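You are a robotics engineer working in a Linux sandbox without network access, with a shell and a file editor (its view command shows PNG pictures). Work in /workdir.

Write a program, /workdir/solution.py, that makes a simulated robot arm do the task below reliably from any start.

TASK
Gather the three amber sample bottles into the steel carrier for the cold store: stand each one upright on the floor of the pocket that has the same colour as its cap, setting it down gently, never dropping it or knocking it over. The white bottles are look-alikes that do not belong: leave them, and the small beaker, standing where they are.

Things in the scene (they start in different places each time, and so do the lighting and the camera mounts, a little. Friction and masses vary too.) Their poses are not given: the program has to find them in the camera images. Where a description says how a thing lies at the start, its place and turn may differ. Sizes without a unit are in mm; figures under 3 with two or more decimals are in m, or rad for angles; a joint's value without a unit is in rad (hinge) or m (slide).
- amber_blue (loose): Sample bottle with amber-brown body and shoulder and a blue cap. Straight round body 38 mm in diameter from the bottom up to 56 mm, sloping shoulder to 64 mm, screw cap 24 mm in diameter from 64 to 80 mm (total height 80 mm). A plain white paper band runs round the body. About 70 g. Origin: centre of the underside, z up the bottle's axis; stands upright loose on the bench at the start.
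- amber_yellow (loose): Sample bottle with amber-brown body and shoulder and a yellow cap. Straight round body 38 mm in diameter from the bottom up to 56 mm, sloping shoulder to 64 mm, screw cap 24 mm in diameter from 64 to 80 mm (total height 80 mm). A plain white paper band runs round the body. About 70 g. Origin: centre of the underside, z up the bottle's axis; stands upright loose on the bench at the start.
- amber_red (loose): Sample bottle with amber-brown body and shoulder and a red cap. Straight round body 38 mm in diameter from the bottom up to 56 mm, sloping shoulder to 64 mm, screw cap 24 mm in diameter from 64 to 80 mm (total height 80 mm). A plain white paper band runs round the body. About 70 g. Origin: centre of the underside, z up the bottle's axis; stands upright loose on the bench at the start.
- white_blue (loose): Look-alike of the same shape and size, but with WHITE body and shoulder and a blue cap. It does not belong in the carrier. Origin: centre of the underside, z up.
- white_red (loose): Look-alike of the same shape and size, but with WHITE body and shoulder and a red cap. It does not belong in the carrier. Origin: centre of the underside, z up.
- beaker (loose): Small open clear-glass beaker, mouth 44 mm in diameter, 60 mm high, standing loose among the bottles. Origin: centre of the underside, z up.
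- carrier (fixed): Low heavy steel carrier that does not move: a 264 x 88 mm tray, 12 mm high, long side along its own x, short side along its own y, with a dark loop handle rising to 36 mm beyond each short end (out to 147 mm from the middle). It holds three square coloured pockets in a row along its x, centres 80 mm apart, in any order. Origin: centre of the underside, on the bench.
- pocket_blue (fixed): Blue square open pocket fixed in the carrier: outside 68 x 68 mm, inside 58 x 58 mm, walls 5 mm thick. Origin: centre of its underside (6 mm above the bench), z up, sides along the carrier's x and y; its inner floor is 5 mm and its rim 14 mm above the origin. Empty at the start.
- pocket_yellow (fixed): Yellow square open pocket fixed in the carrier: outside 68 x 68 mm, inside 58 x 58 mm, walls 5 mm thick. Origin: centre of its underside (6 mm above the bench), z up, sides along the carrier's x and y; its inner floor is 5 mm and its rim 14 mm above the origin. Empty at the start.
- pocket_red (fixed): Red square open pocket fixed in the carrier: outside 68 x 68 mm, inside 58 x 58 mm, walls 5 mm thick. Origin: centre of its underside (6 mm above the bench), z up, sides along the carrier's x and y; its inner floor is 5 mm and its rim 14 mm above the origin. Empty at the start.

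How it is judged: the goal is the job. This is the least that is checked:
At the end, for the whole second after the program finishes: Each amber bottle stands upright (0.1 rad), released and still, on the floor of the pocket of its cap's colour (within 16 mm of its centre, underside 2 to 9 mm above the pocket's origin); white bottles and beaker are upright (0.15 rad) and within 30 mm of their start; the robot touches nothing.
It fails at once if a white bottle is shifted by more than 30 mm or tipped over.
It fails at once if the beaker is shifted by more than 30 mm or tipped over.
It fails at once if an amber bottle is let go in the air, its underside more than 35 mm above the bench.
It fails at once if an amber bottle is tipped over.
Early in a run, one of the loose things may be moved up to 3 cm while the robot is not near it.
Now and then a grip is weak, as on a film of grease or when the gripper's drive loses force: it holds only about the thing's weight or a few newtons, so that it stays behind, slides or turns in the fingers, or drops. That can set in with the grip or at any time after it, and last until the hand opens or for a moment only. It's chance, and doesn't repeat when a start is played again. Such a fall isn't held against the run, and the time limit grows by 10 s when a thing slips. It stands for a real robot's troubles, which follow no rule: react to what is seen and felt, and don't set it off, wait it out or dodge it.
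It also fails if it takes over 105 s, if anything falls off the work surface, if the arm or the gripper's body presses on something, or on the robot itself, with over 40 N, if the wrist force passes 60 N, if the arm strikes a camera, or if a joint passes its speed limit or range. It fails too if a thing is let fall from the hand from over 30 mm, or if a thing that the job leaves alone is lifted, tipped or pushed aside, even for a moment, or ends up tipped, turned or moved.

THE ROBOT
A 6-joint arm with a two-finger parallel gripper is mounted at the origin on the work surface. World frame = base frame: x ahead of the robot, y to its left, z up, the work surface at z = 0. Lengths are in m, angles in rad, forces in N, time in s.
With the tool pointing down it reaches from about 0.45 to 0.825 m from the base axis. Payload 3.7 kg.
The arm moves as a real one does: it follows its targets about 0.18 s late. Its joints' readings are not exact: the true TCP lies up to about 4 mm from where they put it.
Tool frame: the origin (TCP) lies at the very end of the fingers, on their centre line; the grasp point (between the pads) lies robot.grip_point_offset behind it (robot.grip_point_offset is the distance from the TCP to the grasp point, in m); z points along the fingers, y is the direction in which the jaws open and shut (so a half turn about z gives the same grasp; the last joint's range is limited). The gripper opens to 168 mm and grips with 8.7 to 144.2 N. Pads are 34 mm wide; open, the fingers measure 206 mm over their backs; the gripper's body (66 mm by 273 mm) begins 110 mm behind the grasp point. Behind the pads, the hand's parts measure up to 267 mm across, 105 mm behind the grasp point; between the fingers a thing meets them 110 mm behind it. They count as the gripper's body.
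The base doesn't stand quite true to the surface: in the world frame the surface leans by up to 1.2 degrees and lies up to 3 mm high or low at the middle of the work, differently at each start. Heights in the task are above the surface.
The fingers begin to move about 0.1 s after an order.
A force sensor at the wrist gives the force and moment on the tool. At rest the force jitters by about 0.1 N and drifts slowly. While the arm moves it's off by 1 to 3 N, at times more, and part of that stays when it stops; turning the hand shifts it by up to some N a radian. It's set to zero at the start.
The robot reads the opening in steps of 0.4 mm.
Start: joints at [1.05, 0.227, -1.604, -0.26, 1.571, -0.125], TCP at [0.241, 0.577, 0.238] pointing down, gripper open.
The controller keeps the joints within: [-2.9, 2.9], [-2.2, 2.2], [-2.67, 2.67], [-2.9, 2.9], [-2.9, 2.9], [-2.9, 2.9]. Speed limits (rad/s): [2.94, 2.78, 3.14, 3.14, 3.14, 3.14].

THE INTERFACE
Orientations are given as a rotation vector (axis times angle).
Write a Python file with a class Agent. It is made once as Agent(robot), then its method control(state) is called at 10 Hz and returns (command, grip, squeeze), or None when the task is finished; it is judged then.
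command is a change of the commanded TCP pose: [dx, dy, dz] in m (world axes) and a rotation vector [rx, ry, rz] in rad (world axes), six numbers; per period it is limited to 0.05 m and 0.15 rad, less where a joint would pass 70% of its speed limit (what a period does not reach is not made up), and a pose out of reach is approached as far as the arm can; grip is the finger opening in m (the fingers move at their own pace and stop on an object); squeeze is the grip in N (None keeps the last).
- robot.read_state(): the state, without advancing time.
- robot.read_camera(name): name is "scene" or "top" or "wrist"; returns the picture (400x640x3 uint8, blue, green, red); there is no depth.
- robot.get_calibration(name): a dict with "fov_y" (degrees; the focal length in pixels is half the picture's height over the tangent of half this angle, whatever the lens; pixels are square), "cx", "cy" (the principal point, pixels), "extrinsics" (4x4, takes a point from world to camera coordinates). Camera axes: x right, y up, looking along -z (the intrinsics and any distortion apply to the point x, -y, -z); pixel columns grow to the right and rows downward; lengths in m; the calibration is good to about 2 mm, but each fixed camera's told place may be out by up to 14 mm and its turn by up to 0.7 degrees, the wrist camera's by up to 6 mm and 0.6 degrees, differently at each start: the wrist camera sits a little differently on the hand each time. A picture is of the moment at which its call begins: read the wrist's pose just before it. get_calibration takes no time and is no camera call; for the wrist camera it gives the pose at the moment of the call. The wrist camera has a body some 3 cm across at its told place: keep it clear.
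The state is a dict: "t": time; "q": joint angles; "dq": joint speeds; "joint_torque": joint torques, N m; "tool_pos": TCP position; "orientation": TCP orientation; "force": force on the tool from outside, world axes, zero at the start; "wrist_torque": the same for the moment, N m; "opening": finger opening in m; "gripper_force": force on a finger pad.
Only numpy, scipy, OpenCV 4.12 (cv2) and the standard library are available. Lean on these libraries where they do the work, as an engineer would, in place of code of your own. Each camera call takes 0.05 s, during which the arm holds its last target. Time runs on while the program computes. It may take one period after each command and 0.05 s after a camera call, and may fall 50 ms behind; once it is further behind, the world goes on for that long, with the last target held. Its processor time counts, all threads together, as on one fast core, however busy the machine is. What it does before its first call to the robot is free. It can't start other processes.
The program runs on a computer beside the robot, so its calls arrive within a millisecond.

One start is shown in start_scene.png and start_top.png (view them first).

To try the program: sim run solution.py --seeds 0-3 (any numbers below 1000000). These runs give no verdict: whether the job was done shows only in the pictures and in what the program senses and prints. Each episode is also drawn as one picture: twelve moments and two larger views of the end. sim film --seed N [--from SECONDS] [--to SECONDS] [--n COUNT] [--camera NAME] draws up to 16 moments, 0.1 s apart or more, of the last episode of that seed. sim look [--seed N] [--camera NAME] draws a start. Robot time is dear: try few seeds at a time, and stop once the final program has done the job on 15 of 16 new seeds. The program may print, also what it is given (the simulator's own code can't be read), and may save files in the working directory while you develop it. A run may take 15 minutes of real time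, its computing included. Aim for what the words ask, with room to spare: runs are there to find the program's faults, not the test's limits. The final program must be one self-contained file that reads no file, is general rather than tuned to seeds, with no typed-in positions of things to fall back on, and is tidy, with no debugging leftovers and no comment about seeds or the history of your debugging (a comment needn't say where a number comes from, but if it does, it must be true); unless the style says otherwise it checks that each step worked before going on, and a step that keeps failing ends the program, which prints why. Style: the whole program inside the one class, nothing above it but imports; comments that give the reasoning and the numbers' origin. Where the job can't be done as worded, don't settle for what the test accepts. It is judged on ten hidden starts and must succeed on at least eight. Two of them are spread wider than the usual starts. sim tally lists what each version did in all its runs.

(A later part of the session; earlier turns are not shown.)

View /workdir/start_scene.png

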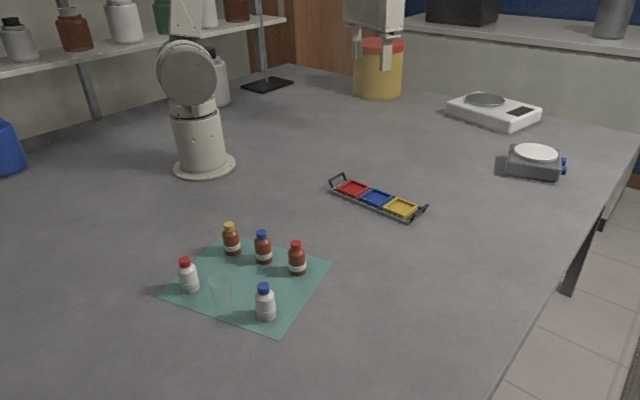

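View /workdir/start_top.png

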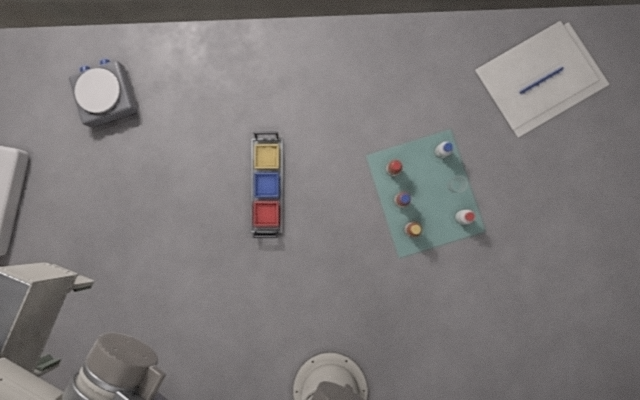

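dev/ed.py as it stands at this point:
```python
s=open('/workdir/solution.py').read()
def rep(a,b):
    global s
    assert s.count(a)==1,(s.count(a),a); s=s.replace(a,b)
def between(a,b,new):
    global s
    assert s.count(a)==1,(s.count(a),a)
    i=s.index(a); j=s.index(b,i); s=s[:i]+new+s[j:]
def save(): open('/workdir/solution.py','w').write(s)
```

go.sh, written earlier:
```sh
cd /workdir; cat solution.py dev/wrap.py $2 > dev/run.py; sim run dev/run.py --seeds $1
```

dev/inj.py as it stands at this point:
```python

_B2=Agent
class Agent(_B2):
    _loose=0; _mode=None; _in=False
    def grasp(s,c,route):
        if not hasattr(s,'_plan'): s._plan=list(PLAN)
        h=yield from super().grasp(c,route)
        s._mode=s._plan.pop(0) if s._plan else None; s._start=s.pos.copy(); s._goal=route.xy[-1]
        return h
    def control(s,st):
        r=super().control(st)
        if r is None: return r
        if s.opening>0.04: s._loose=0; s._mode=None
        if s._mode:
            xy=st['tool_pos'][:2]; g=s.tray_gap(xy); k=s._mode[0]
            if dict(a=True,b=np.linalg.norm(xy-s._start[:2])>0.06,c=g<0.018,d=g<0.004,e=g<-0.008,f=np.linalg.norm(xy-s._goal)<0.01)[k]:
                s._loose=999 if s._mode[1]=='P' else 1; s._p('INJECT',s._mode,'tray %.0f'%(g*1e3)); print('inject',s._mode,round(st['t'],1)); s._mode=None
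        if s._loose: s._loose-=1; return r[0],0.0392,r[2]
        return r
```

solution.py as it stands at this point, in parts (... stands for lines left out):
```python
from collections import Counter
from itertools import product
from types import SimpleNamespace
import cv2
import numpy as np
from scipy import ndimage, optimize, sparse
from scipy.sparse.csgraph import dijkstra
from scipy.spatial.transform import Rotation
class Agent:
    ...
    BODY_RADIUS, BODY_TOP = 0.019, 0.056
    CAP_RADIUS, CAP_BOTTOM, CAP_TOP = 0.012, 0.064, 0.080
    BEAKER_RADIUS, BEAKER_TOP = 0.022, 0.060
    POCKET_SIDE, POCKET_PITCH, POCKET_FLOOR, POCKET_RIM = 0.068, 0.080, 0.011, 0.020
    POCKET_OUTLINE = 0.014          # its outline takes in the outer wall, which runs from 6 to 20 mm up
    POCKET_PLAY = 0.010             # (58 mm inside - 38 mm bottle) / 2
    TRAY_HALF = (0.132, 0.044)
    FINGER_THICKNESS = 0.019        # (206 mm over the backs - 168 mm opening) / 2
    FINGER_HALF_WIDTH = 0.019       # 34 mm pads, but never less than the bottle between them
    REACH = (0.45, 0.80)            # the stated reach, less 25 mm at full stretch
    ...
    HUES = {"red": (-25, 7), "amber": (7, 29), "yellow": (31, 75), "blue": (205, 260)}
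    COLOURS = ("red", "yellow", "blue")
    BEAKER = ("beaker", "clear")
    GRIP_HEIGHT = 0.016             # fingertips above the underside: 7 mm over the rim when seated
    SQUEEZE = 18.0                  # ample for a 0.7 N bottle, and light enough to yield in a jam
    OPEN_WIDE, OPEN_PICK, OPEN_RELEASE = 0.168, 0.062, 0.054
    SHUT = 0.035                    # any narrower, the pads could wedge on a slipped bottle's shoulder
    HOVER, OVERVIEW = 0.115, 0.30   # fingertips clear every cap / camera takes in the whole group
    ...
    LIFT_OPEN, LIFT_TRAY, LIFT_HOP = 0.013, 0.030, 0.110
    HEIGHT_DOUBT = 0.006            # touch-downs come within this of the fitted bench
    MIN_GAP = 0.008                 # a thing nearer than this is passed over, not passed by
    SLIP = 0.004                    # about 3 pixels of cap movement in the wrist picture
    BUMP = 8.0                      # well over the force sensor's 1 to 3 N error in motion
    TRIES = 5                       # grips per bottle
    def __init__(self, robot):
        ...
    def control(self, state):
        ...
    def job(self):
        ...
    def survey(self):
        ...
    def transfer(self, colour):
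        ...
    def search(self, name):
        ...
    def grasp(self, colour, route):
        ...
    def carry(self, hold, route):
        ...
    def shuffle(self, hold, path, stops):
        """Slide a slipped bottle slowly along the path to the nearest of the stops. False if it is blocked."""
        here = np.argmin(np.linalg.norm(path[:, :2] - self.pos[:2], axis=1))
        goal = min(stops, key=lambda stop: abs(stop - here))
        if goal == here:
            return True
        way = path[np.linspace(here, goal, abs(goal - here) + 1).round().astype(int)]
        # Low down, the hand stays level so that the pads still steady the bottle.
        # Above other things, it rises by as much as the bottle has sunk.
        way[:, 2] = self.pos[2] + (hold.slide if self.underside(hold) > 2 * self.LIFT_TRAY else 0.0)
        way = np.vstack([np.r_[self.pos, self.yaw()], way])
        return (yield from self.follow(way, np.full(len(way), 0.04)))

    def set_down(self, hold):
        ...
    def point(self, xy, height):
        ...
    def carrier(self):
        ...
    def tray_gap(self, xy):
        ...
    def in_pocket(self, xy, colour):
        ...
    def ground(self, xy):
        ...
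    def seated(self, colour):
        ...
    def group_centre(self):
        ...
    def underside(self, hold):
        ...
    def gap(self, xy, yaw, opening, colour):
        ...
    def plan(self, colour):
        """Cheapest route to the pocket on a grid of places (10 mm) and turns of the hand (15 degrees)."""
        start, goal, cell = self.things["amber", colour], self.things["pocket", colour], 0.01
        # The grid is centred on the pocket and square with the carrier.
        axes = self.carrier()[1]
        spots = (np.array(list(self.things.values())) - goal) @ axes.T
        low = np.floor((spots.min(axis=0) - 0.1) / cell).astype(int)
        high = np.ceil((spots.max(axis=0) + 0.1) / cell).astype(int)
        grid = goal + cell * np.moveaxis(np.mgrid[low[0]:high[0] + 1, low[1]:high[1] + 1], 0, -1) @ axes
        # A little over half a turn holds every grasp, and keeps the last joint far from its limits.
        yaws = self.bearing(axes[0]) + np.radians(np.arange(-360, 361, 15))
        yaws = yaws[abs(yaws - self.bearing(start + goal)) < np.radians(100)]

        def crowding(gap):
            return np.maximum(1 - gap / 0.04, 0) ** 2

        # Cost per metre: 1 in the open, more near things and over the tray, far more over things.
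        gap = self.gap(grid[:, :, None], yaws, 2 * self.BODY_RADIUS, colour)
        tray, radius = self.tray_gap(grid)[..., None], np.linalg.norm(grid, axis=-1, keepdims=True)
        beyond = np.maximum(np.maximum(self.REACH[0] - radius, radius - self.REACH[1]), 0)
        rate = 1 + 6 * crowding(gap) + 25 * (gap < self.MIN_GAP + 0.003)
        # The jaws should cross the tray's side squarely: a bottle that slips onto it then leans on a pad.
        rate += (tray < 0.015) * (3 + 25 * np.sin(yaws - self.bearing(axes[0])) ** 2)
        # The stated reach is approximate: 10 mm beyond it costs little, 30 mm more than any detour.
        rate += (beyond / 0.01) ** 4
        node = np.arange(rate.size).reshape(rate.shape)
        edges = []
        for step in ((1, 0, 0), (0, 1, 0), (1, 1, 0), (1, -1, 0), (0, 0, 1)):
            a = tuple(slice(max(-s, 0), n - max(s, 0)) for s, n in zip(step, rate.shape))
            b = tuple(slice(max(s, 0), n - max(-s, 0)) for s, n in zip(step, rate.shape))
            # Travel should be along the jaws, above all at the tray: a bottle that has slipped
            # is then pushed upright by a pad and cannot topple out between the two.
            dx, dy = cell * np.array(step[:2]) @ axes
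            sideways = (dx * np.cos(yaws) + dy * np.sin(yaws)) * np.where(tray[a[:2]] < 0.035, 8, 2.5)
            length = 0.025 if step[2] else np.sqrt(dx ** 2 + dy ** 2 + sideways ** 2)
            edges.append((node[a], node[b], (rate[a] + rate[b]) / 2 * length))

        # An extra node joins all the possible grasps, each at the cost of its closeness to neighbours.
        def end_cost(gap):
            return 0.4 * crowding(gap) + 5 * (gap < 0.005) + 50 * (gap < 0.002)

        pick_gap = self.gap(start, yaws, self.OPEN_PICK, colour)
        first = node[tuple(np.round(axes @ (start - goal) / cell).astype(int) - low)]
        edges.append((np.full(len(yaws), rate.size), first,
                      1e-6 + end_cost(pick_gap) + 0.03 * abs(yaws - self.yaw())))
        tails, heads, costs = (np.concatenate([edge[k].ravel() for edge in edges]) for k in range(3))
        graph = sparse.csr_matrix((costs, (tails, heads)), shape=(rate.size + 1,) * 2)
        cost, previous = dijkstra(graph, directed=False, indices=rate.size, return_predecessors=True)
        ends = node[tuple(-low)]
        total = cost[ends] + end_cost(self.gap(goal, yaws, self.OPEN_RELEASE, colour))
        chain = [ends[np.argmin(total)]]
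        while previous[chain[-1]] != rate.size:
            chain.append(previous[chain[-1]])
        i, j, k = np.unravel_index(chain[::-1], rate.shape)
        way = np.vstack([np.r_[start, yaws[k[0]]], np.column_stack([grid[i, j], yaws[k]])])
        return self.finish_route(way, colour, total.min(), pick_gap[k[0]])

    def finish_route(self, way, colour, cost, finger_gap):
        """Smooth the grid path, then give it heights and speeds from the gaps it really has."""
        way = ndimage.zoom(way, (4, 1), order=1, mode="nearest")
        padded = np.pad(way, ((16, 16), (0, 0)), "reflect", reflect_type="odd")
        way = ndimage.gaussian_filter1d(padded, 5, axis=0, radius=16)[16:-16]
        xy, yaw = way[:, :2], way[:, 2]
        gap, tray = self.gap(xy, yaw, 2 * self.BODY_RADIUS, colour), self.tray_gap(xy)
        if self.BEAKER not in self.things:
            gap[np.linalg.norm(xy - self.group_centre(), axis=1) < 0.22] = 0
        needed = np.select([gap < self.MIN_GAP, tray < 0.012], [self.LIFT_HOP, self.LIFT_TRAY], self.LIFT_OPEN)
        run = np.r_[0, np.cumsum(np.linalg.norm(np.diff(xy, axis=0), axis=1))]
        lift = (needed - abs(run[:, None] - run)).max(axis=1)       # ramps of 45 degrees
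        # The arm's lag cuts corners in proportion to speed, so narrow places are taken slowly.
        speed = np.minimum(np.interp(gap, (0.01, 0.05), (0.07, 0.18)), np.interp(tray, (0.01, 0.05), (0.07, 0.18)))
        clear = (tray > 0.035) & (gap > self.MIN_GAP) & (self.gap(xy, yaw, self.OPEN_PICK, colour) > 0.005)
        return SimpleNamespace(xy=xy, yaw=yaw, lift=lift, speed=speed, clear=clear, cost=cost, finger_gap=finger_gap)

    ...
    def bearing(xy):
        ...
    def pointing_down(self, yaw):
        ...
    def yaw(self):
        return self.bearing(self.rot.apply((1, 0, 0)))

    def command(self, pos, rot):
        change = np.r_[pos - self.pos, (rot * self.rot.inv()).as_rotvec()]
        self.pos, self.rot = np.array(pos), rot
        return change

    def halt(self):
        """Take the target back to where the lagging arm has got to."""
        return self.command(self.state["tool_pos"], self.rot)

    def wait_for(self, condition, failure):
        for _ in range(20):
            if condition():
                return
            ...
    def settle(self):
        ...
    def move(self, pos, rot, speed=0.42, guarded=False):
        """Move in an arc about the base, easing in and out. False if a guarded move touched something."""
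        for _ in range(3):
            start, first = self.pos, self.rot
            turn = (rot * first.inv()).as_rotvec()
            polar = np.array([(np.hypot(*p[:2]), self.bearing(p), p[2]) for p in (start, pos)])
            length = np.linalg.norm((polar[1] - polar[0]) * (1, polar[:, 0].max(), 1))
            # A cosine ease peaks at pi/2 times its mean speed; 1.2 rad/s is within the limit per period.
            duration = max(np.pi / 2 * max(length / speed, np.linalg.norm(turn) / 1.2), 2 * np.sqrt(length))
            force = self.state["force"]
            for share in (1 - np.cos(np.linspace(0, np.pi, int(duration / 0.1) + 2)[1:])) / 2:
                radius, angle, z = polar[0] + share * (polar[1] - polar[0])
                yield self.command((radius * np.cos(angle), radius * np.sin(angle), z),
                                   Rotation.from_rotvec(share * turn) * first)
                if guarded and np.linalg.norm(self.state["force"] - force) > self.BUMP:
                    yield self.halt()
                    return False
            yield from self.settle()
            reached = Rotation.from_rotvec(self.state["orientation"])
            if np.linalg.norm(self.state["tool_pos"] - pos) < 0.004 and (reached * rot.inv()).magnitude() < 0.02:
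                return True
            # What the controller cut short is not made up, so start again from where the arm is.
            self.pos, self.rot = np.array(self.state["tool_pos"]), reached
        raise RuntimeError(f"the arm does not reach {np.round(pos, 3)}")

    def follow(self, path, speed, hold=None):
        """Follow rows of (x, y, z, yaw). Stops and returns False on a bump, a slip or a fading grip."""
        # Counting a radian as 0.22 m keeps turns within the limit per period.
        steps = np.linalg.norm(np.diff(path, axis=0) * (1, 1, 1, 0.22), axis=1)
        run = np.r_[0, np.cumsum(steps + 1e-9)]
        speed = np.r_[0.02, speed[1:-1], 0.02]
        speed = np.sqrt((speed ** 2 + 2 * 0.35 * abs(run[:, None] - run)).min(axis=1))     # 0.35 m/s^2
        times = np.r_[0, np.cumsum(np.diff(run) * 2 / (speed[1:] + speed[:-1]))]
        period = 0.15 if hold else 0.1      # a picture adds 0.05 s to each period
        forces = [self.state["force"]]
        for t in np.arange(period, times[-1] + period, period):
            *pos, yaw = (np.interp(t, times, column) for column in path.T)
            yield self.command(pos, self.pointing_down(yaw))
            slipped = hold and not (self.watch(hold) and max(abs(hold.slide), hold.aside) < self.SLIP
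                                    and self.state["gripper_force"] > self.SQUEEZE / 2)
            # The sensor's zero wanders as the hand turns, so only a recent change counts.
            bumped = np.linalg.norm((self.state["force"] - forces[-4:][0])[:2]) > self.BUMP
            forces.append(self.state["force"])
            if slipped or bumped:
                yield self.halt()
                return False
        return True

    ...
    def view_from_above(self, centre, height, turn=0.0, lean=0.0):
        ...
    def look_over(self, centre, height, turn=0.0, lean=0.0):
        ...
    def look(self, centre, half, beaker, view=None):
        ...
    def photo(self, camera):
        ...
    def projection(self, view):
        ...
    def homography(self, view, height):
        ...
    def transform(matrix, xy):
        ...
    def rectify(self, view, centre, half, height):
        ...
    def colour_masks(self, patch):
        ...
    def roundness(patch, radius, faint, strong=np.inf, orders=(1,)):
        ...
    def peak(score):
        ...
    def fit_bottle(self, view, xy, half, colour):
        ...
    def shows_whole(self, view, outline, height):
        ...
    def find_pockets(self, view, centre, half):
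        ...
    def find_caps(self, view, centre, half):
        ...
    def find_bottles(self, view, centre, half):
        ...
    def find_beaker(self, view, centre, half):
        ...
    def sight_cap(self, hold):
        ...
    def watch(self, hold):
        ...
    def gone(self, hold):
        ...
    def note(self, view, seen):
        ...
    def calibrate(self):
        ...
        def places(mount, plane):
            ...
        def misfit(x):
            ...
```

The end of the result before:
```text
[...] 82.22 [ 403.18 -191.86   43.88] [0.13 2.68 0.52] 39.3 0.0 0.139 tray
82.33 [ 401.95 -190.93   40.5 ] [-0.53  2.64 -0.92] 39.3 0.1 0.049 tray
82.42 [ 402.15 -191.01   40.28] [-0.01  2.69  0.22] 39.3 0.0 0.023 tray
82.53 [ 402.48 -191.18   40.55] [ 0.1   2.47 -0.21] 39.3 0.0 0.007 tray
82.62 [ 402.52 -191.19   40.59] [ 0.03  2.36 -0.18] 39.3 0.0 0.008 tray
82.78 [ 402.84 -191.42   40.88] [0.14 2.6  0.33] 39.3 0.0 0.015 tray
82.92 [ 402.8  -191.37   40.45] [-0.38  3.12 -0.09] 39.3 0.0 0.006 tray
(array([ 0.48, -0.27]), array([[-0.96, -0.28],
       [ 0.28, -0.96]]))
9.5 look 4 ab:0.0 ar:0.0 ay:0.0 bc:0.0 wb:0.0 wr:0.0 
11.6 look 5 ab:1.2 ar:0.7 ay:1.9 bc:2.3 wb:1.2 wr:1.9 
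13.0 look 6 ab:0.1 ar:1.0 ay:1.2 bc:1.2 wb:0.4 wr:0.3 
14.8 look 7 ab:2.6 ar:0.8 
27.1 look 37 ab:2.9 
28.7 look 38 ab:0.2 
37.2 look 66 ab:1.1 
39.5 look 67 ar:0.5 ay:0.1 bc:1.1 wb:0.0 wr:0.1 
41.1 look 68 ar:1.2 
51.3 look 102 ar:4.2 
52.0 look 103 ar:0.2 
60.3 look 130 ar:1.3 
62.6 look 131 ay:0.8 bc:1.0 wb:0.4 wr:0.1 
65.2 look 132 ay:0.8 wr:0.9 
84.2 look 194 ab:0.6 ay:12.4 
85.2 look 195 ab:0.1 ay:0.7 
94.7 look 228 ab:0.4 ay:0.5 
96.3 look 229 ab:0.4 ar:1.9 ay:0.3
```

```bash
cd /workdir/dev; python3 - <<'E'
from ed import *
rep("""        rate += (tray < 0.015) * (3 + 25 * np.sin(yaws - self.bearing(axes[0])) ** 2)
""","""        rate += 3 * (tray < 0.015) + np.interp(tray, (0.015, 0.045), (25, 0)) * np.sin(yaws - yaws_square) ** 2
""".replace("yaws_square","square"))
rep("""        yaws = self.bearing(axes[0]) + np.radians""","""        square = self.bearing(axes[0])
        yaws = square + np.radians""")
between("        speed = np.minimum(np.interp(gap","        clear = (tray","""        # So is the tray's side: a bottle that sinks there runs into it until the arm has stopped.
        speed = np.minimum(np.interp(gap, (0.01, 0.05), (0.07, 0.18)),
                           np.interp(tray, (-0.018, -0.012, 0.012, 0.05), (0.06, 0.03, 0.03, 0.18)))
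""")
between("            bumped = np.linalg.norm(","        return True\n\n    # ------------------------------------------------------------------ looking","""            push = (self.state["force"] - forces[-6:][0]) * (1, 1, 0)
            forces.append(self.state["force"])
            if np.linalg.norm(push) > self.BUMP:
                yield self.halt(0.005 * push / np.linalg.norm(push))
                return False
            if slipped:
                yield self.halt()
                return False
""")
rep("""    def halt(self):
        \"\"\"Take the target back to where the lagging arm has got to.\"\"\"
        return self.command(self.state["tool_pos"], self.rot)""","""    def halt(self, give=0.0):
        \"\"\"Take the target back to where the lagging arm has got to, and give way from there.\"\"\"
        return self.command(self.state["tool_pos"] + give, self.rot)""")
rep("np.full(len(way), 0.04)","np.full(len(way), 0.05)")
save()
E
cd ..; rm dev/logs/*.txt; (cat dev/inj.py | sed 's/c=g<0.018,d=g<0.004/c=g<0.009,d=g<0.001/'; echo "PLAN=['cM',None,'cP',None,'dP']")>dev/i.py; sh dev/go.sh 8 dev/i.py; tail -n 70 dev/logs/?????.txt | sed 's/| mount.*//' | grep -v look | sed 's/carried.*\(.\{40\}\)$/carried..\1/'; cat solution.py
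```

```text
seed 8: ran (93.91 s, 0.96 s of it while the program computed)
  peaks (forces smoothed over 0.04 s; joint_speed as a share of its limit): {'wrist_N': 11.79, 'joint_speed': 0.45}
  printed:
    inject cM 20.8
    The blue bottle slipped, was knocked or is weakly held at 21.2 s.
    inject cP 45.3
    The red bottle slipped, was knocked or is weakly held at 45.8 s.
    inject dP 75.5
    The yellow bottle slipped, was knocked or is weakly held at 75.9 s.
    Done: the three amber bottles stand in their pockets.
    log 03326
    final {'red': array([-3.1, -1.5]), 'yellow': array([-0.7, -0.2]), 'blue': array([-1.1, -0.4])}
seed 8 drawn, picture: /workdir/pics/film_30_8.png
1 run
14.7 grasp blue cost 0.81 fgap 59 maxlift 30 mingap 57 yaw -28..17 r 0.49..0.64
17.0  held [-1.] 0.037399999999999996 17.99993607943179
20.8 INJECT cM tray 7
22.6  carried..3 -0.4 -0.5 -0.4 -0.3 -0.4 -0.4 9.7 11.5
23.6  down 11.7 11.7 11.8 11.6 11.9 | underside 18.1 [-1.   3.2  9.4]
25.6 grasp blue cost 0.34 fgap 105 maxlift 30 mingap 108 yaw 17..17 r 0.48..0.55
28.0  held [-1.3] 0.037773999999999995 18.000040724873543
30.6  carried.. -0.1 -0.1 -0.1 -0.1 -0.2 -0.0 -0.1 -0.1
33.5  down 0.0 -0.1 0.0 0.0 0.0 0.0 0.0 0.0 0.0 0.0 -0.0 -0.1 -0.0 | underside 12.2 [-3.1  3.2 11.5]
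38.8 grasp red cost 0.84 fgap 57 maxlift 30 mingap 30 yaw -28..17 r 0.54..0.71
41.3  held [-1.7] 0.037399999999999996 17.999323569238186
45.3 INJECT cP tray 7
46.9  carried.. -0.3 -0.3 -0.3 -0.3 -0.3 -0.2 13.1 17.8
48.9  down 16.9 17.1 17.1 16.6 16.2 15.5 14.9 14.6 14.3 13.6 13.0 | underside 13.1 [-0.8  1.  -0.2]
50.8 grasp red cost 0.38 fgap 38 maxlift 30 mingap 30 yaw 17..17 r 0.54..0.61
53.3  held [-1.9] 0.037399999999999996 17.99824988236651
55.8  carried..1 0.1 0.2 -0.0 -0.0 -0.0 0.1 0.2 0.3 0.1
58.5  down 0.1 0.1 0.2 0.2 -0.0 0.1 0.1 0.2 -0.0 0.2 0.1 0.1 0.0 | underside 12.1 [-2.1  2.4  7.1]
64.9 grasp yellow cost 1.91 fgap 41 maxlift 30 mingap 30 yaw -74..16 r 0.44..0.74
67.3  held [0.7] 0.037399999999999996 17.99672931432724
75.5 INJECT dP tray -1
77.5  carried.. -0.3 -0.3 -0.3 -0.4 -0.3 -0.3 17.1 16.9
79.1  down -9.8 -25.9 -26.0 | underside 36.7 [-0.8  1.3 -0.2]
81.2 grasp yellow cost 0.74 fgap 48 maxlift 30 mingap 30 yaw 16..16 r 0.43..0.50
83.7  held [-0.8] 0.037399999999999996 17.99837026745081
86.4  carried.. -0.3 -0.3 -0.3 -0.3 -0.2 -0.1 -0.2 -0.3
89.2  down -0.1 -0.1 -0.0 -0.1 -0.0 -0.1 -0.1 -0.0 -0.1 -0.1 -0.1 -0.1 -0.5 | underside 12.4 [-2.1  3.5 10.2]
from collections import Counter
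from itertools import product
from types import SimpleNamespace

import cv2
import numpy as np
from scipy import ndimage, optimize, sparse
from scipy.sparse.csgraph import dijkstra
from scipy.spatial.transform import Rotation


class Agent:
    """Stands each amber bottle in the carrier pocket of its cap's colour.

    The top camera only says where to look. Wrist pictures from several sides
    then give the wrist camera's true mounting, the lean of the bench and the
    place of every thing. Each bottle is gripped low on its body and carried
    just above the bench along a free lane, so that one that slips neither
    falls far nor lands on another. Its cap is watched all the way.

    The job is written as generators that yield one command per period. A step
    that keeps failing raises RuntimeError, which ends the program.
    Units are m, rad, N and s; "height" is always measured from the bench.
    """

    # Sizes from the task's description.
    BODY_RADIUS, BODY_TOP = 0.019, 0.056
    CAP_RADIUS, CAP_BOTTOM, CAP_TOP = 0.012, 0.064, 0.080
    BEAKER_RADIUS, BEAKER_TOP = 0.022, 0.060
    POCKET_SIDE, POCKET_PITCH, POCKET_FLOOR, POCKET_RIM = 0.068, 0.080, 0.011, 0.020
    POCKET_OUTLINE = 0.014          # its outline takes in the outer wall, which runs from 6 to 20 mm up
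    POCKET_PLAY = 0.010             # (58 mm inside - 38 mm bottle) / 2
    TRAY_HALF = (0.132, 0.044)
    FINGER_THICKNESS = 0.019        # (206 mm over the backs - 168 mm opening) / 2
    FINGER_HALF_WIDTH = 0.019       # 34 mm pads, but never less than the bottle between them
    REACH = (0.45, 0.80)            # the stated reach, less 25 mm at full stretch

    # Hue in degrees. Pictures show red at 0, amber at 10 to 21, yellow at 38 to 53
    # and blue at 224 to 229; the limits lie between these.
    HUES = {"red": (-25, 7), "amber": (7, 29), "yellow": (31, 75), "blue": (205, 260)}
    COLOURS = ("red", "yellow", "blue")
    BEAKER = ("beaker", "clear")

    GRIP_HEIGHT = 0.016             # fingertips above the underside: 7 mm over the rim when seated
    SQUEEZE = 18.0                  # ample for a 0.7 N bottle, and light enough to yield in a jam
    OPEN_WIDE, OPEN_PICK, OPEN_RELEASE = 0.168, 0.062, 0.054
    SHUT = 0.035                    # any narrower, the pads could wedge on a slipped bottle's shoulder
    HOVER, OVERVIEW = 0.115, 0.30   # fingertips clear every cap / camera takes in the whole group

    # Height of a carried bottle's underside: in the open, over the 20 mm rims, over other things.
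    # Each clears what is below by 10 mm or more. From the first two, a bottle that slides all
    # the way to the bench still has its straight body between the pads.
    LIFT_OPEN, LIFT_TRAY, LIFT_HOP = 0.013, 0.030, 0.110
    HEIGHT_DOUBT = 0.006            # touch-downs come within this of the fitted bench
    MIN_GAP = 0.008                 # a thing nearer than this is passed over, not passed by
    SLIP = 0.004                    # about 3 pixels of cap movement in the wrist picture
    BUMP = 8.0                      # well over the force sensor's 1 to 3 N error in motion
    TRIES = 5                       # grips per bottle

    def __init__(self, robot):
        self.robot = robot
        self.state = None
        self.pos = self.rot = None          # commanded TCP pose
        self.opening = self.OPEN_WIDE
        self.mount = np.zeros(6)            # wrist camera's error: turn and shift in its own frame
        self.plane = np.zeros(3)            # bench: z = a x + b y + c
        self.sightings = []                 # ((name, times handled), view, pixel, height)
        self.handled = Counter()            # tries made at each bottle
        self.things = {}                    # (kind, colour) -> xy
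        self.script = self.job()

    def control(self, state):
        self.state = state
        try:
            return next(self.script), self.opening, self.SQUEEZE
        except StopIteration:
            print("Done: the three amber bottles stand in their pockets.")
        except RuntimeError as reason:
            print(f"Stopped at {state['t']:.1f} s: {reason}")
        return None

    # ------------------------------------------------------------------ the job

    def job(self):
        self.pos = np.array(self.state["tool_pos"])
        self.rot = Rotation.from_rotvec(self.state["orientation"])
        yield from self.survey()
        while True:
            waiting = [c for c in self.COLOURS if not self.seated(c)]
            if not waiting:
                yield from self.look_over(self.carrier()[0], self.HOVER + 0.06)
                if all(self.seated(c) for c in self.COLOURS):
                    return
                continue
            # The cheapest route first: taking that bottle away opens lanes for the others.
            colour = min(waiting, key=lambda c: self.plan(c).cost)
            while not self.seated(colour):
                if self.handled["amber", colour] >= self.TRIES:
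                    raise RuntimeError(f"the {colour} bottle is not in its pocket after {self.TRIES} tries")
                yield from self.transfer(colour)
            if len(waiting) > 1:
                yield from self.look_over(self.group_centre(), self.OVERVIEW)

    def survey(self):
        """Find everything, and calibrate the wrist camera and the bench on the way."""
        for attempt in range(2):
            view = self.photo("top")
            pockets = self.find_pockets(view, (0.55, 0.0), 0.65)
            caps = np.array([xy for _, xy in self.find_caps(view, (0.55, 0.0), (0.35, 0.6))])
            if len(pockets) == 3 and len(caps) >= 3:
                break
            if attempt:
                raise RuntimeError("the top camera does not show the carrier and the bottles")
            # The arm may be hiding them: park it on the other side.
            parked = self.pos * (1, -1, 1)
            yield from self.move(parked, self.pointing_down(self.bearing(parked)))
        self.things = pockets

        # Turning the hand between pictures exposes the camera's sideways error and
        # leaning it the lengthways one. The carrier comes first since it cannot move.
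        for turn, lean in ((0.7, 0.25), (0.0, 0.0), (-0.7, -0.25)):
            centre = self.carrier()[0]
            view = yield from self.view_from_above(centre, 0.23, turn, lean)
            self.note(view, self.find_pockets(view, centre, 0.2))
        if len({key for key, *_ in self.sightings}) < 3:
            raise RuntimeError("the wrist camera does not show the three pockets")
        self.calibrate()

        for turn, lean in ((-0.7, 0.2), (0.6, -0.2)):
            yield from self.look_over(caps.mean(axis=0), self.OVERVIEW - 0.03, turn, lean)
        if all(kind == "pocket" for kind, _ in self.things):
            raise RuntimeError("the wrist camera does not show the bottles")
        yield from self.look_over(self.group_centre(), self.OVERVIEW)
        bottles = [("amber", c) for c in self.COLOURS] + [("white", "red"), ("white", "blue")]
        for turn in (-1.2, 1.2):
            if not all(name in self.things for name in bottles + [self.BEAKER]):
                yield from self.look_over(self.group_centre(), self.OVERVIEW - 0.05, turn)
        missing = [" ".join(name) for name in bottles if name not in self.things]
        if missing:
            raise RuntimeError("bottles not found: " + ", ".join(missing))
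        if self.BEAKER not in self.things:
            print("The beaker is not found, so the bottles will be lifted over the whole group.")

    def transfer(self, colour):
        """One try at taking a bottle to its pocket. It ends with the hand empty and raised."""
        name = ("amber", colour)
        self.opening = self.OPEN_PICK
        route = self.plan(colour)
        for _ in range(4):
            yield from self.move(self.point(route.xy[0], self.HOVER), self.pointing_down(route.yaw[0]))
            if name not in self.look(self.pos[:2], 0.15, beaker=False):
                yield from self.search(name)
                route = self.plan(colour)
                continue
            route = self.plan(colour)
            if np.linalg.norm(route.xy[0] - self.pos[:2]) < 0.006:
                break
        else:
            raise RuntimeError(f"the {colour} bottle is not seen below the hand where it is expected")
        if route.finger_gap < 0.002:
            raise RuntimeError(f"there is no room for the fingers beside the {colour} bottle")

        self.handled[name] += 1
        hold = yield from self.grasp(colour, route)
        if hold is not None:
            yield from self.carry(hold, route)
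            yield from self.set_down(hold)
            self.things[name] = self.pos[:2] + self.rot.apply(hold.offset)[:2]
            self.opening = self.OPEN_RELEASE
        else:
            self.opening = self.OPEN_PICK
        yield from self.wait_for(lambda: self.state["opening"] > self.opening - 0.002, "the fingers do not open")
        yield from self.move(self.point(self.pos[:2], self.HOVER + self.POCKET_FLOOR), self.rot, 0.25)
        if name not in self.look(self.pos[:2], 0.15, beaker=False):
            yield from self.search(name)

    def search(self, name):
        """Look more widely for a bottle that is not where it was expected."""
        for turn in (0.0, 0.8):
            if name in (yield from self.look_over(self.things[name], self.OVERVIEW - 0.05, turn)):
                return
        raise RuntimeError(f"the {name[1]} bottle is not seen standing; it may have fallen over")

    def grasp(self, colour, route):
        """Close the fingers round the bottle. Returns how it is held, or None if it is not."""
        xy, rot = route.xy[0], self.pointing_down(route.yaw[0])
        yield from self.move(self.point(xy, self.HOVER - 0.01), rot)
        # Open fingers reach 31 mm beyond the bottle; if that is over the tray they stay above its rims.
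        tips = self.GRIP_HEIGHT + (self.POCKET_FLOOR if self.tray_gap(xy) < 0.031 else 0.0)
        goal = self.point(xy, tips)
        if not (yield from self.move(goal, rot, 0.14, guarded=True)):
            print(f"Touched something on the way down to the {colour} bottle.")
            return None
        self.opening = self.SHUT
        for _ in range(10):
            before = self.state["opening"]
            yield np.zeros(6)
            if before < self.OPEN_PICK - 0.005 and abs(self.state["opening"] - before) < 0.0005:
                break
        # The pads centre the bottle only along the jaws, so its place in the hand is measured.
        hold = SimpleNamespace(colour=colour, grip=tips - self.ground(xy), slide=0.0, aside=0.0, slipped=False)
        eye, ray = self.sight_cap(hold)
        if ray is not None and abs(self.state["opening"] - 2 * self.BODY_RADIUS) < 0.002:
            hold.edge = eye + ray * (hold.grip - self.CAP_BOTTOM - eye[2]) / ray[2]
            hold.offset = np.array([hold.edge[0] - self.CAP_RADIUS * np.cos(self.bearing(eye)), 0, 0])
            if abs(hold.offset[0]) < 0.009:     # within the middle half of the pads
                return hold
        print(f"The {colour} bottle is not squarely in the fingers.")
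        return None

    def carry(self, hold, route):
        """Take the bottle over its pocket or, if it slips, to a spot where it can be stood up."""
        # Aim the bottle, not the TCP, at the pocket.
        offset = self.pointing_down(route.yaw[-1]).apply(hold.offset)[:2]
        xy = route.xy - np.linspace(0, 1, len(route.xy))[:, None] * offset
        path = np.column_stack([self.point(xy, route.lift + hold.grip), route.yaw])
        start = np.r_[self.pos, route.yaw[0]]
        if (yield from self.follow(np.vstack([start, path]), np.r_[0.08, route.speed], hold)):
            return
        print(f"The {hold.colour} bottle slipped, was knocked or is weakly held at {self.state['t']:.1f} s.")
        hold.slipped = True
        yield from self.settle()
        if self.gone(hold):
            return
        # With its centre over the tray the bottle is on or above the rims, and can go on to
        # its pocket. Short of that it may have sunk beside them, so it goes to open bench.
        over_tray = self.tray_gap(self.pos[:2]) < 0.001 - self.BODY_RADIUS
        if over_tray and (yield from self.shuffle(hold, path, [len(path) - 1])):
            return
        if not (yield from self.shuffle(hold, path, np.r_[0, np.flatnonzero(route.clear)])):
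            raise RuntimeError(f"the {hold.colour} bottle is jammed, so it is not let go")
< truncated lines 273-544 >
..., half, beaker, view=None):
        """Bring the places of the loose things up to date from one wrist picture."""
        view = view or self.photo("wrist")
        seen = self.find_bottles(view, centre, half)
        self.note(view, seen)
        self.calibrate()
        if beaker:
            self.things.update(self.find_beaker(view, centre, half))
        return seen

    def photo(self, camera):
        lens = self.robot.get_calibration(camera)
        self.state = self.robot.read_state()
        image = self.robot.read_camera(camera)
        focal = image.shape[0] / 2 / np.tan(np.radians(lens["fov_y"]) / 2)
        intrinsics = np.array([[focal, 0, -lens["cx"]], [0, -focal, -lens["cy"]], [0, 0, -1]])
        return SimpleNamespace(image=image, intrinsics=intrinsics, extrinsics=np.array(lens["extrinsics"]),
                               on_wrist=camera == "wrist", state=self.state)

    def projection(self, view):
        mount = self.mount if view.on_wrist else np.zeros(6)
        return view.intrinsics @ np.column_stack([cv2.Rodrigues(mount[:3])[0], mount[3:]]) @ view.extrinsics

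    def homography(self, view, height):
        """Takes world (x, y, 1) at the given height to the picture."""
        return self.projection(view) @ np.array([[1, 0, 0], [0, 1, 0], self.plane + (0, 0, height), [0, 0, 1]])

    @staticmethod
    def transform(matrix, xy):
        mapped = matrix @ np.r_[xy, 1]
        return mapped[:2] / mapped[2]

    def rectify(self, view, centre, half, height):
        """The picture redrawn on a level at that height, at 1 mm a pixel, and its corner's xy."""
        half = np.broadcast_to(half, 2)
        corner = np.asarray(centre) - half
        to_world = np.array([[0.001, 0, corner[0]], [0, 0.001, corner[1]], [0, 0, 1]])
        patch = cv2.warpPerspective(view.image, self.homography(view, height) @ to_world,
                                    tuple(np.round(half * 2000).astype(int) + 1),
                                    flags=cv2.WARP_INVERSE_MAP | cv2.INTER_LINEAR, borderMode=cv2.BORDER_REPLICATE)
        return cv2.GaussianBlur(patch.astype(np.float32), (0, 0), 0.9), corner

    def colour_masks(self, patch):
        hue, saturation, value = cv2.split(cv2.cvtColor(patch / 255, cv2.COLOR_BGR2HSV))
        hue = np.where(hue > 300, hue - 360, hue)
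        # Glare takes the colours' saturation down to about 0.35; the bench's stays below 0.15.
        vivid = (saturation > 0.22) & (value > 0.12)
        return {name: vivid & (hue > low) & (hue <= high) for name, (low, high) in self.HUES.items()}

    @staticmethod
    def roundness(patch, radius, faint, strong=np.inf, orders=(1,)):
        """At each pixel, how well the edges at that radius run round it: 1 for a perfect circle.

        Edges between faint and strong (grey levels a pixel) count by their direction alone.
        Directions are doubled so that light-to-dark and dark-to-light count alike;
        a higher order is stricter about them.
        """
        gx, gy = (cv2.Sobel(patch, -1, dx, 1 - dx, scale=1 / 8) for dx in (1, 0))
        xx, yy, xy = (cv2.transform(p, np.full((1, 3), 1 / 3)) for p in (gx * gx, gy * gy, gx * gy))
        energy = xx + yy + 1e-6
        direction = (xx - yy + 2j * xy) / energy
        weight = energy / (energy + faint ** 2) / (1 + energy / strong ** 2)
        size = int(radius * 1000) + 4
        y, x = np.mgrid[-size:size + 1, -size:size + 1]
        ring = np.exp(-(np.hypot(x, y) - radius * 1000) ** 2 / 2)
        score = 0
        for order in orders:
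            edges, kernel = weight * direction ** order, ring / ring.sum() * np.exp(2j * order * np.arctan2(y, x))
            score += cv2.filter2D(edges.real, -1, kernel.real) + cv2.filter2D(edges.imag, -1, kernel.imag)
        return score / len(orders)

    @staticmethod
    def peak(score):
        """The highest score and its place in m from the corner, to a fraction of a pixel."""
        _, best, _, (column, row) = cv2.minMaxLoc(score)
        top, left = max(row - 2, 0), max(column - 2, 0)
        weights = np.maximum(score[top:row + 3, left:column + 3] - 0.8 * best, 1e-9)
        return best, (ndimage.center_of_mass(weights)[::-1] + np.array([left, top])) / 1000

    def fit_bottle(self, view, xy, half, colour):
        """The best score, and place, of an upright bottle with that cap within half of xy.

        Three circles must lie on one axis: the cap's top and bottom and the body's top.
        One alone is not enough, as the two of the cap are easily taken for each other.
        """
        score, margin = 0, 24
        for height, radius, weight in ((self.BODY_TOP, self.BODY_RADIUS, 0.3),
                                       (self.CAP_TOP, self.CAP_RADIUS, 0.4),
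                                       (self.CAP_BOTTOM, self.CAP_RADIUS, 0.3)):
            patch, corner = self.rectify(view, xy, np.add(half, margin / 1000), height)
            score += weight * self.roundness(patch, radius, 5.0)
        score *= cv2.blur(self.colour_masks(patch)[colour].astype(np.float32), (13, 13)) > 0.6
        best, place = self.peak(score[margin:-margin, margin:-margin])
        return best, corner + margin / 1000 + place

    def shows_whole(self, view, outline, height):
        """Whether an outline lies about the arm's reach and is not cut off, which would misplace it."""
        pixels = np.array([self.transform(self.homography(view, height), xy) for xy in outline])
        # In the wrist picture the hand's body begins at row 275 or lower.
        size = (view.image.shape[1], 270 if view.on_wrist else view.image.shape[0])
        return (pixels > 0).all() and (pixels < size).all() and np.linalg.norm(outline.mean(axis=0)) < 0.86

    def find_pockets(self, view, centre, half):
        height = self.POCKET_OUTLINE
        patch, corner = self.rectify(view, centre, half, height)
        masks, found = self.colour_masks(patch), {}
        for colour in self.COLOURS:
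            mask = cv2.morphologyEx(masks[colour].astype(np.uint8), cv2.MORPH_OPEN, np.ones((3, 3)))
            for outline in cv2.findContours(mask, cv2.RETR_EXTERNAL, cv2.CHAIN_APPROX_SIMPLE)[0]:
                box, moments = cv2.minAreaRect(outline), cv2.moments(cv2.convexHull(outline))
                # Blur spreads the colour, by some 4 mm a side in the top camera's picture.
                if not all(-0.006 < side / 1000 - self.POCKET_SIDE < 0.018 for side in box[1]):
                    continue
                xy = corner + np.array([moments["m10"], moments["m01"]]) / moments["m00"] / 1000
                if self.shows_whole(view, corner + cv2.boxPoints(box) / 1000, height):
                    found["pocket", colour] = xy
        return found

    def find_caps(self, view, centre, half):
        """Colour and rough place of each round patch of a cap's size and colour."""
        patch, corner = self.rectify(view, centre, half, self.CAP_TOP)
        masks, roundness = self.colour_masks(patch), self.roundness(patch, self.CAP_RADIUS, 2.0)
        for colour in self.COLOURS:
            score = roundness * (cv2.blur(masks[colour].astype(np.float32), (13, 13)) > 0.6)
            for _ in range(4):
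                best, place = self.peak(score)
                if best < 0.35:
                    break
                cv2.circle(score, tuple((place * 1000).astype(int)), 25, 0, -1)
                extremes = corner + place + self.CAP_RADIUS * np.vstack([np.eye(2), -np.eye(2)])
                if self.shows_whole(view, extremes, self.CAP_TOP):
                    yield colour, corner + place

    def find_bottles(self, view, centre, half):
        """Upright bottles, named by shoulder and cap. One in doubt is left for another picture."""
        found, radius = {}, np.hypot(*np.mgrid[-20:21, -20:21])
        for colour, xy in self.find_caps(view, centre, half):
            score, xy = self.fit_bottle(view, xy, 0.012, colour)
            cap = self.rectify(view, xy, 0.02, self.CAP_TOP)[0][radius < 6]
            shoulder = self.rectify(view, xy, 0.02, self.BODY_TOP + 0.002)[0][abs(radius - 16) < 1]
            amber = self.colour_masks(shoulder[None])["amber"].mean()
            # Against the cap's brightest channel, the darkest one of the shoulder's lit part
            # is about 0.5 on amber and about 1 on white, whatever the lighting.
            pale = np.percentile(shoulder.min(axis=1), 75) / cap.mean(axis=0).max()
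            if score > 0.25 and amber > 0.15 and pale < 0.72:
                found.setdefault(("amber", colour), xy)
            elif score > 0.25 and amber < 0.1 and pale > 0.72:
                found.setdefault(("white", colour), xy)
        return found

    def find_beaker(self, view, centre, half):
        """The beaker shows only as a faint ring where no bottle stands."""
        patch, corner = self.rectify(view, centre, half, self.BEAKER_TOP)
        score = self.roundness(patch, self.BEAKER_RADIUS, 0.35, 5.0, (1, 2))
        for (kind, _), xy in self.things.items():
            if kind != "beaker":
                cv2.circle(score, tuple(((xy - corner) * 1000).astype(int)), 60 if kind == "pocket" else 38, 0, -1)
        # In pictures the beaker scores about 0.45, and shadows and corners about 0.2.
        best, place = self.peak(score)
        return {self.BEAKER: corner + place} if best > 0.3 else {}

    def sight_cap(self, hold):
        """The camera's place, and its ray to the near edge of the held cap, in the tool frame.

        The hand may hide the cap's far half, but the edge where its colour meets the
        amber shoulder always shows. The ray is None if there is no such edge.
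        """
        view = self.photo("wrist")
        tool, origin = Rotation.from_rotvec(view.state["orientation"]), view.state["tool_pos"]
        to_picture = self.projection(view) @ np.block([[tool.as_matrix(), origin[:, None]], [np.zeros(3), 1]])
        eye = -np.linalg.solve(to_picture[:, :3], to_picture[:, 3])
        near = self.bearing(tool.apply(eye * (1, 1, 0)))
        # A step from cap colour to amber along the near arc; a perfect match scores 1.
        y, x = np.mgrid[-18:19, -18:19]
        beyond = np.hypot(x, y) - self.CAP_RADIUS * 1000
        step = -beyond * np.exp(-(beyond / 2.5) ** 2 / 2) * (np.cos(np.arctan2(y, x) - near) > 0.3)
        step /= 2 * np.where(step > 0, step[step > 0].sum(), -step[step < 0].sum())
        cap = origin + tool.apply((0, 0, hold.grip - self.CAP_BOTTOM))
        height = cap[2] - self.point(cap[:2], 0)[2]
        patch, corner = self.rectify(view, cap[:2], 0.036, height)
        masks = self.colour_masks(patch)
        score = cv2.filter2D(masks[hold.colour].astype(np.float32) - masks["amber"], -1, step)
        best, place = self.peak(score[18:-18, 18:-18])
        if best < 0.45:
            return eye, None
        edge = corner + 0.018 + place + self.CAP_RADIUS * np.array([np.cos(near), np.sin(near)])
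        pixel = self.transform(self.homography(view, height), edge)
        return eye, np.linalg.solve(to_picture[:, :3], np.r_[pixel, 1])

    def watch(self, hold):
        """Measure how far the bottle has slid down, or aside, in the fingers. False if it is not seen."""
        eye, ray = self.sight_cap(hold)
        if ray is None:
            return False
        # The camera looks in from the side, so its ray cuts the upright through the edge at the edge's depth.
        shift = eye + ray * ((hold.edge - eye)[:2] @ ray[:2]) / (ray[:2] @ ray[:2]) - hold.edge
        hold.slide, hold.aside = shift[2], np.linalg.norm(shift[:2])
        return True

    def gone(self, hold):
        """Whether the bottle is neither seen nor felt in the fingers."""
        return not self.watch(hold) and self.state["gripper_force"] < 0.5

    # ------------------------------------------------------------------ calibration

    def note(self, view, seen):
        """Keep the pixels at which things were seen; they outlive any calibration."""
        for name, xy in seen.items():
            drawn = self.POCKET_OUTLINE if name[0] == "pocket" else self.CAP_TOP
            height = drawn if name[0] == "pocket" else drawn + self.ground(xy)
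            self.sightings.append(((name, self.handled[name]), view,
                                   self.transform(self.homography(view, drawn), xy), height))

    def calibrate(self):
        """Fit the camera's mounting and the bench so that all pictures of a thing agree on its place."""
        keys, views, pixels, heights = zip(*self.sightings)
        to_world = np.linalg.inv([view.extrinsics for view in views])
        rays = np.array([np.linalg.solve(view.intrinsics, np.r_[pixel, 1]) for view, pixel in zip(views, pixels)])

        def places(mount, plane):
            turn = cv2.Rodrigues(mount[:3])[0]
            eyes = to_world[:, :3] @ np.r_[-mount[3:] @ turn, 1]
            directions = np.einsum("nij,nj->ni", to_world[:, :3, :3], rays @ turn)
            normal = np.r_[-plane[:2], 1]
            depth = (plane[2] + np.array(heights) - eyes @ normal) / (directions @ normal)
            return (eyes + depth[:, None] * directions)[:, :2]

        # Each sighting is compared with the one before of the same thing, unless it was handled between.
        latest, pairs = {}, []
        for index, key in enumerate(keys):
            if key in latest:
                pairs.append((latest[key], index))
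            latest[key] = index
        before, after = np.array(pairs, int).reshape(-1, 2).T
        middle, axes = self.carrier()
        # The end pockets' known distance fixes the scale, and with it the camera's height.
        row = sorted((n for n in self.things if n[0] == "pocket"), key=lambda n: self.things[n] @ axes[0])
        first, last = ([key == (end, 0) for key in keys] for end in (row[0], row[-1]))

        def misfit(x):
            xy = places(x[:6], x[6:])
            apart = (xy[after] - xy[before]) / 0.0007
            # Levelling off at 4 times the 0.7 mm scatter sets aside a thing that someone has moved.
            apart /= np.sqrt(1 + (apart ** 2).sum(axis=1, keepdims=True) / 16)
            length = np.linalg.norm(xy[first].mean(axis=0) - xy[last].mean(axis=0))
            # The stated tolerances (0.6 degrees, 6 mm, 1.2 degrees) hold what the pictures leave open.
            return np.r_[apart.ravel(), (length - 2 * self.POCKET_PITCH) / 0.0003,
                         x[:3] / 0.007, x[3:6] / 0.004, x[6:8] / 0.012, x[6:] @ np.r_[middle, 1] / 0.005]

        fit = optimize.least_squares(misfit, np.r_[self.mount, self.plane], x_scale=0.005, max_nfev=30).x
        self.mount, self.plane = fit[:6], fit[6:]
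        xy = places(self.mount, self.plane)
        for (name, handled), index in latest.items():
            if name[0] == "pocket":
                self.things[name] = xy[[key == (name, 0) for key in keys]].mean(axis=0)
            elif handled == self.handled[name]:
                self.things[name] = xy[index]
```

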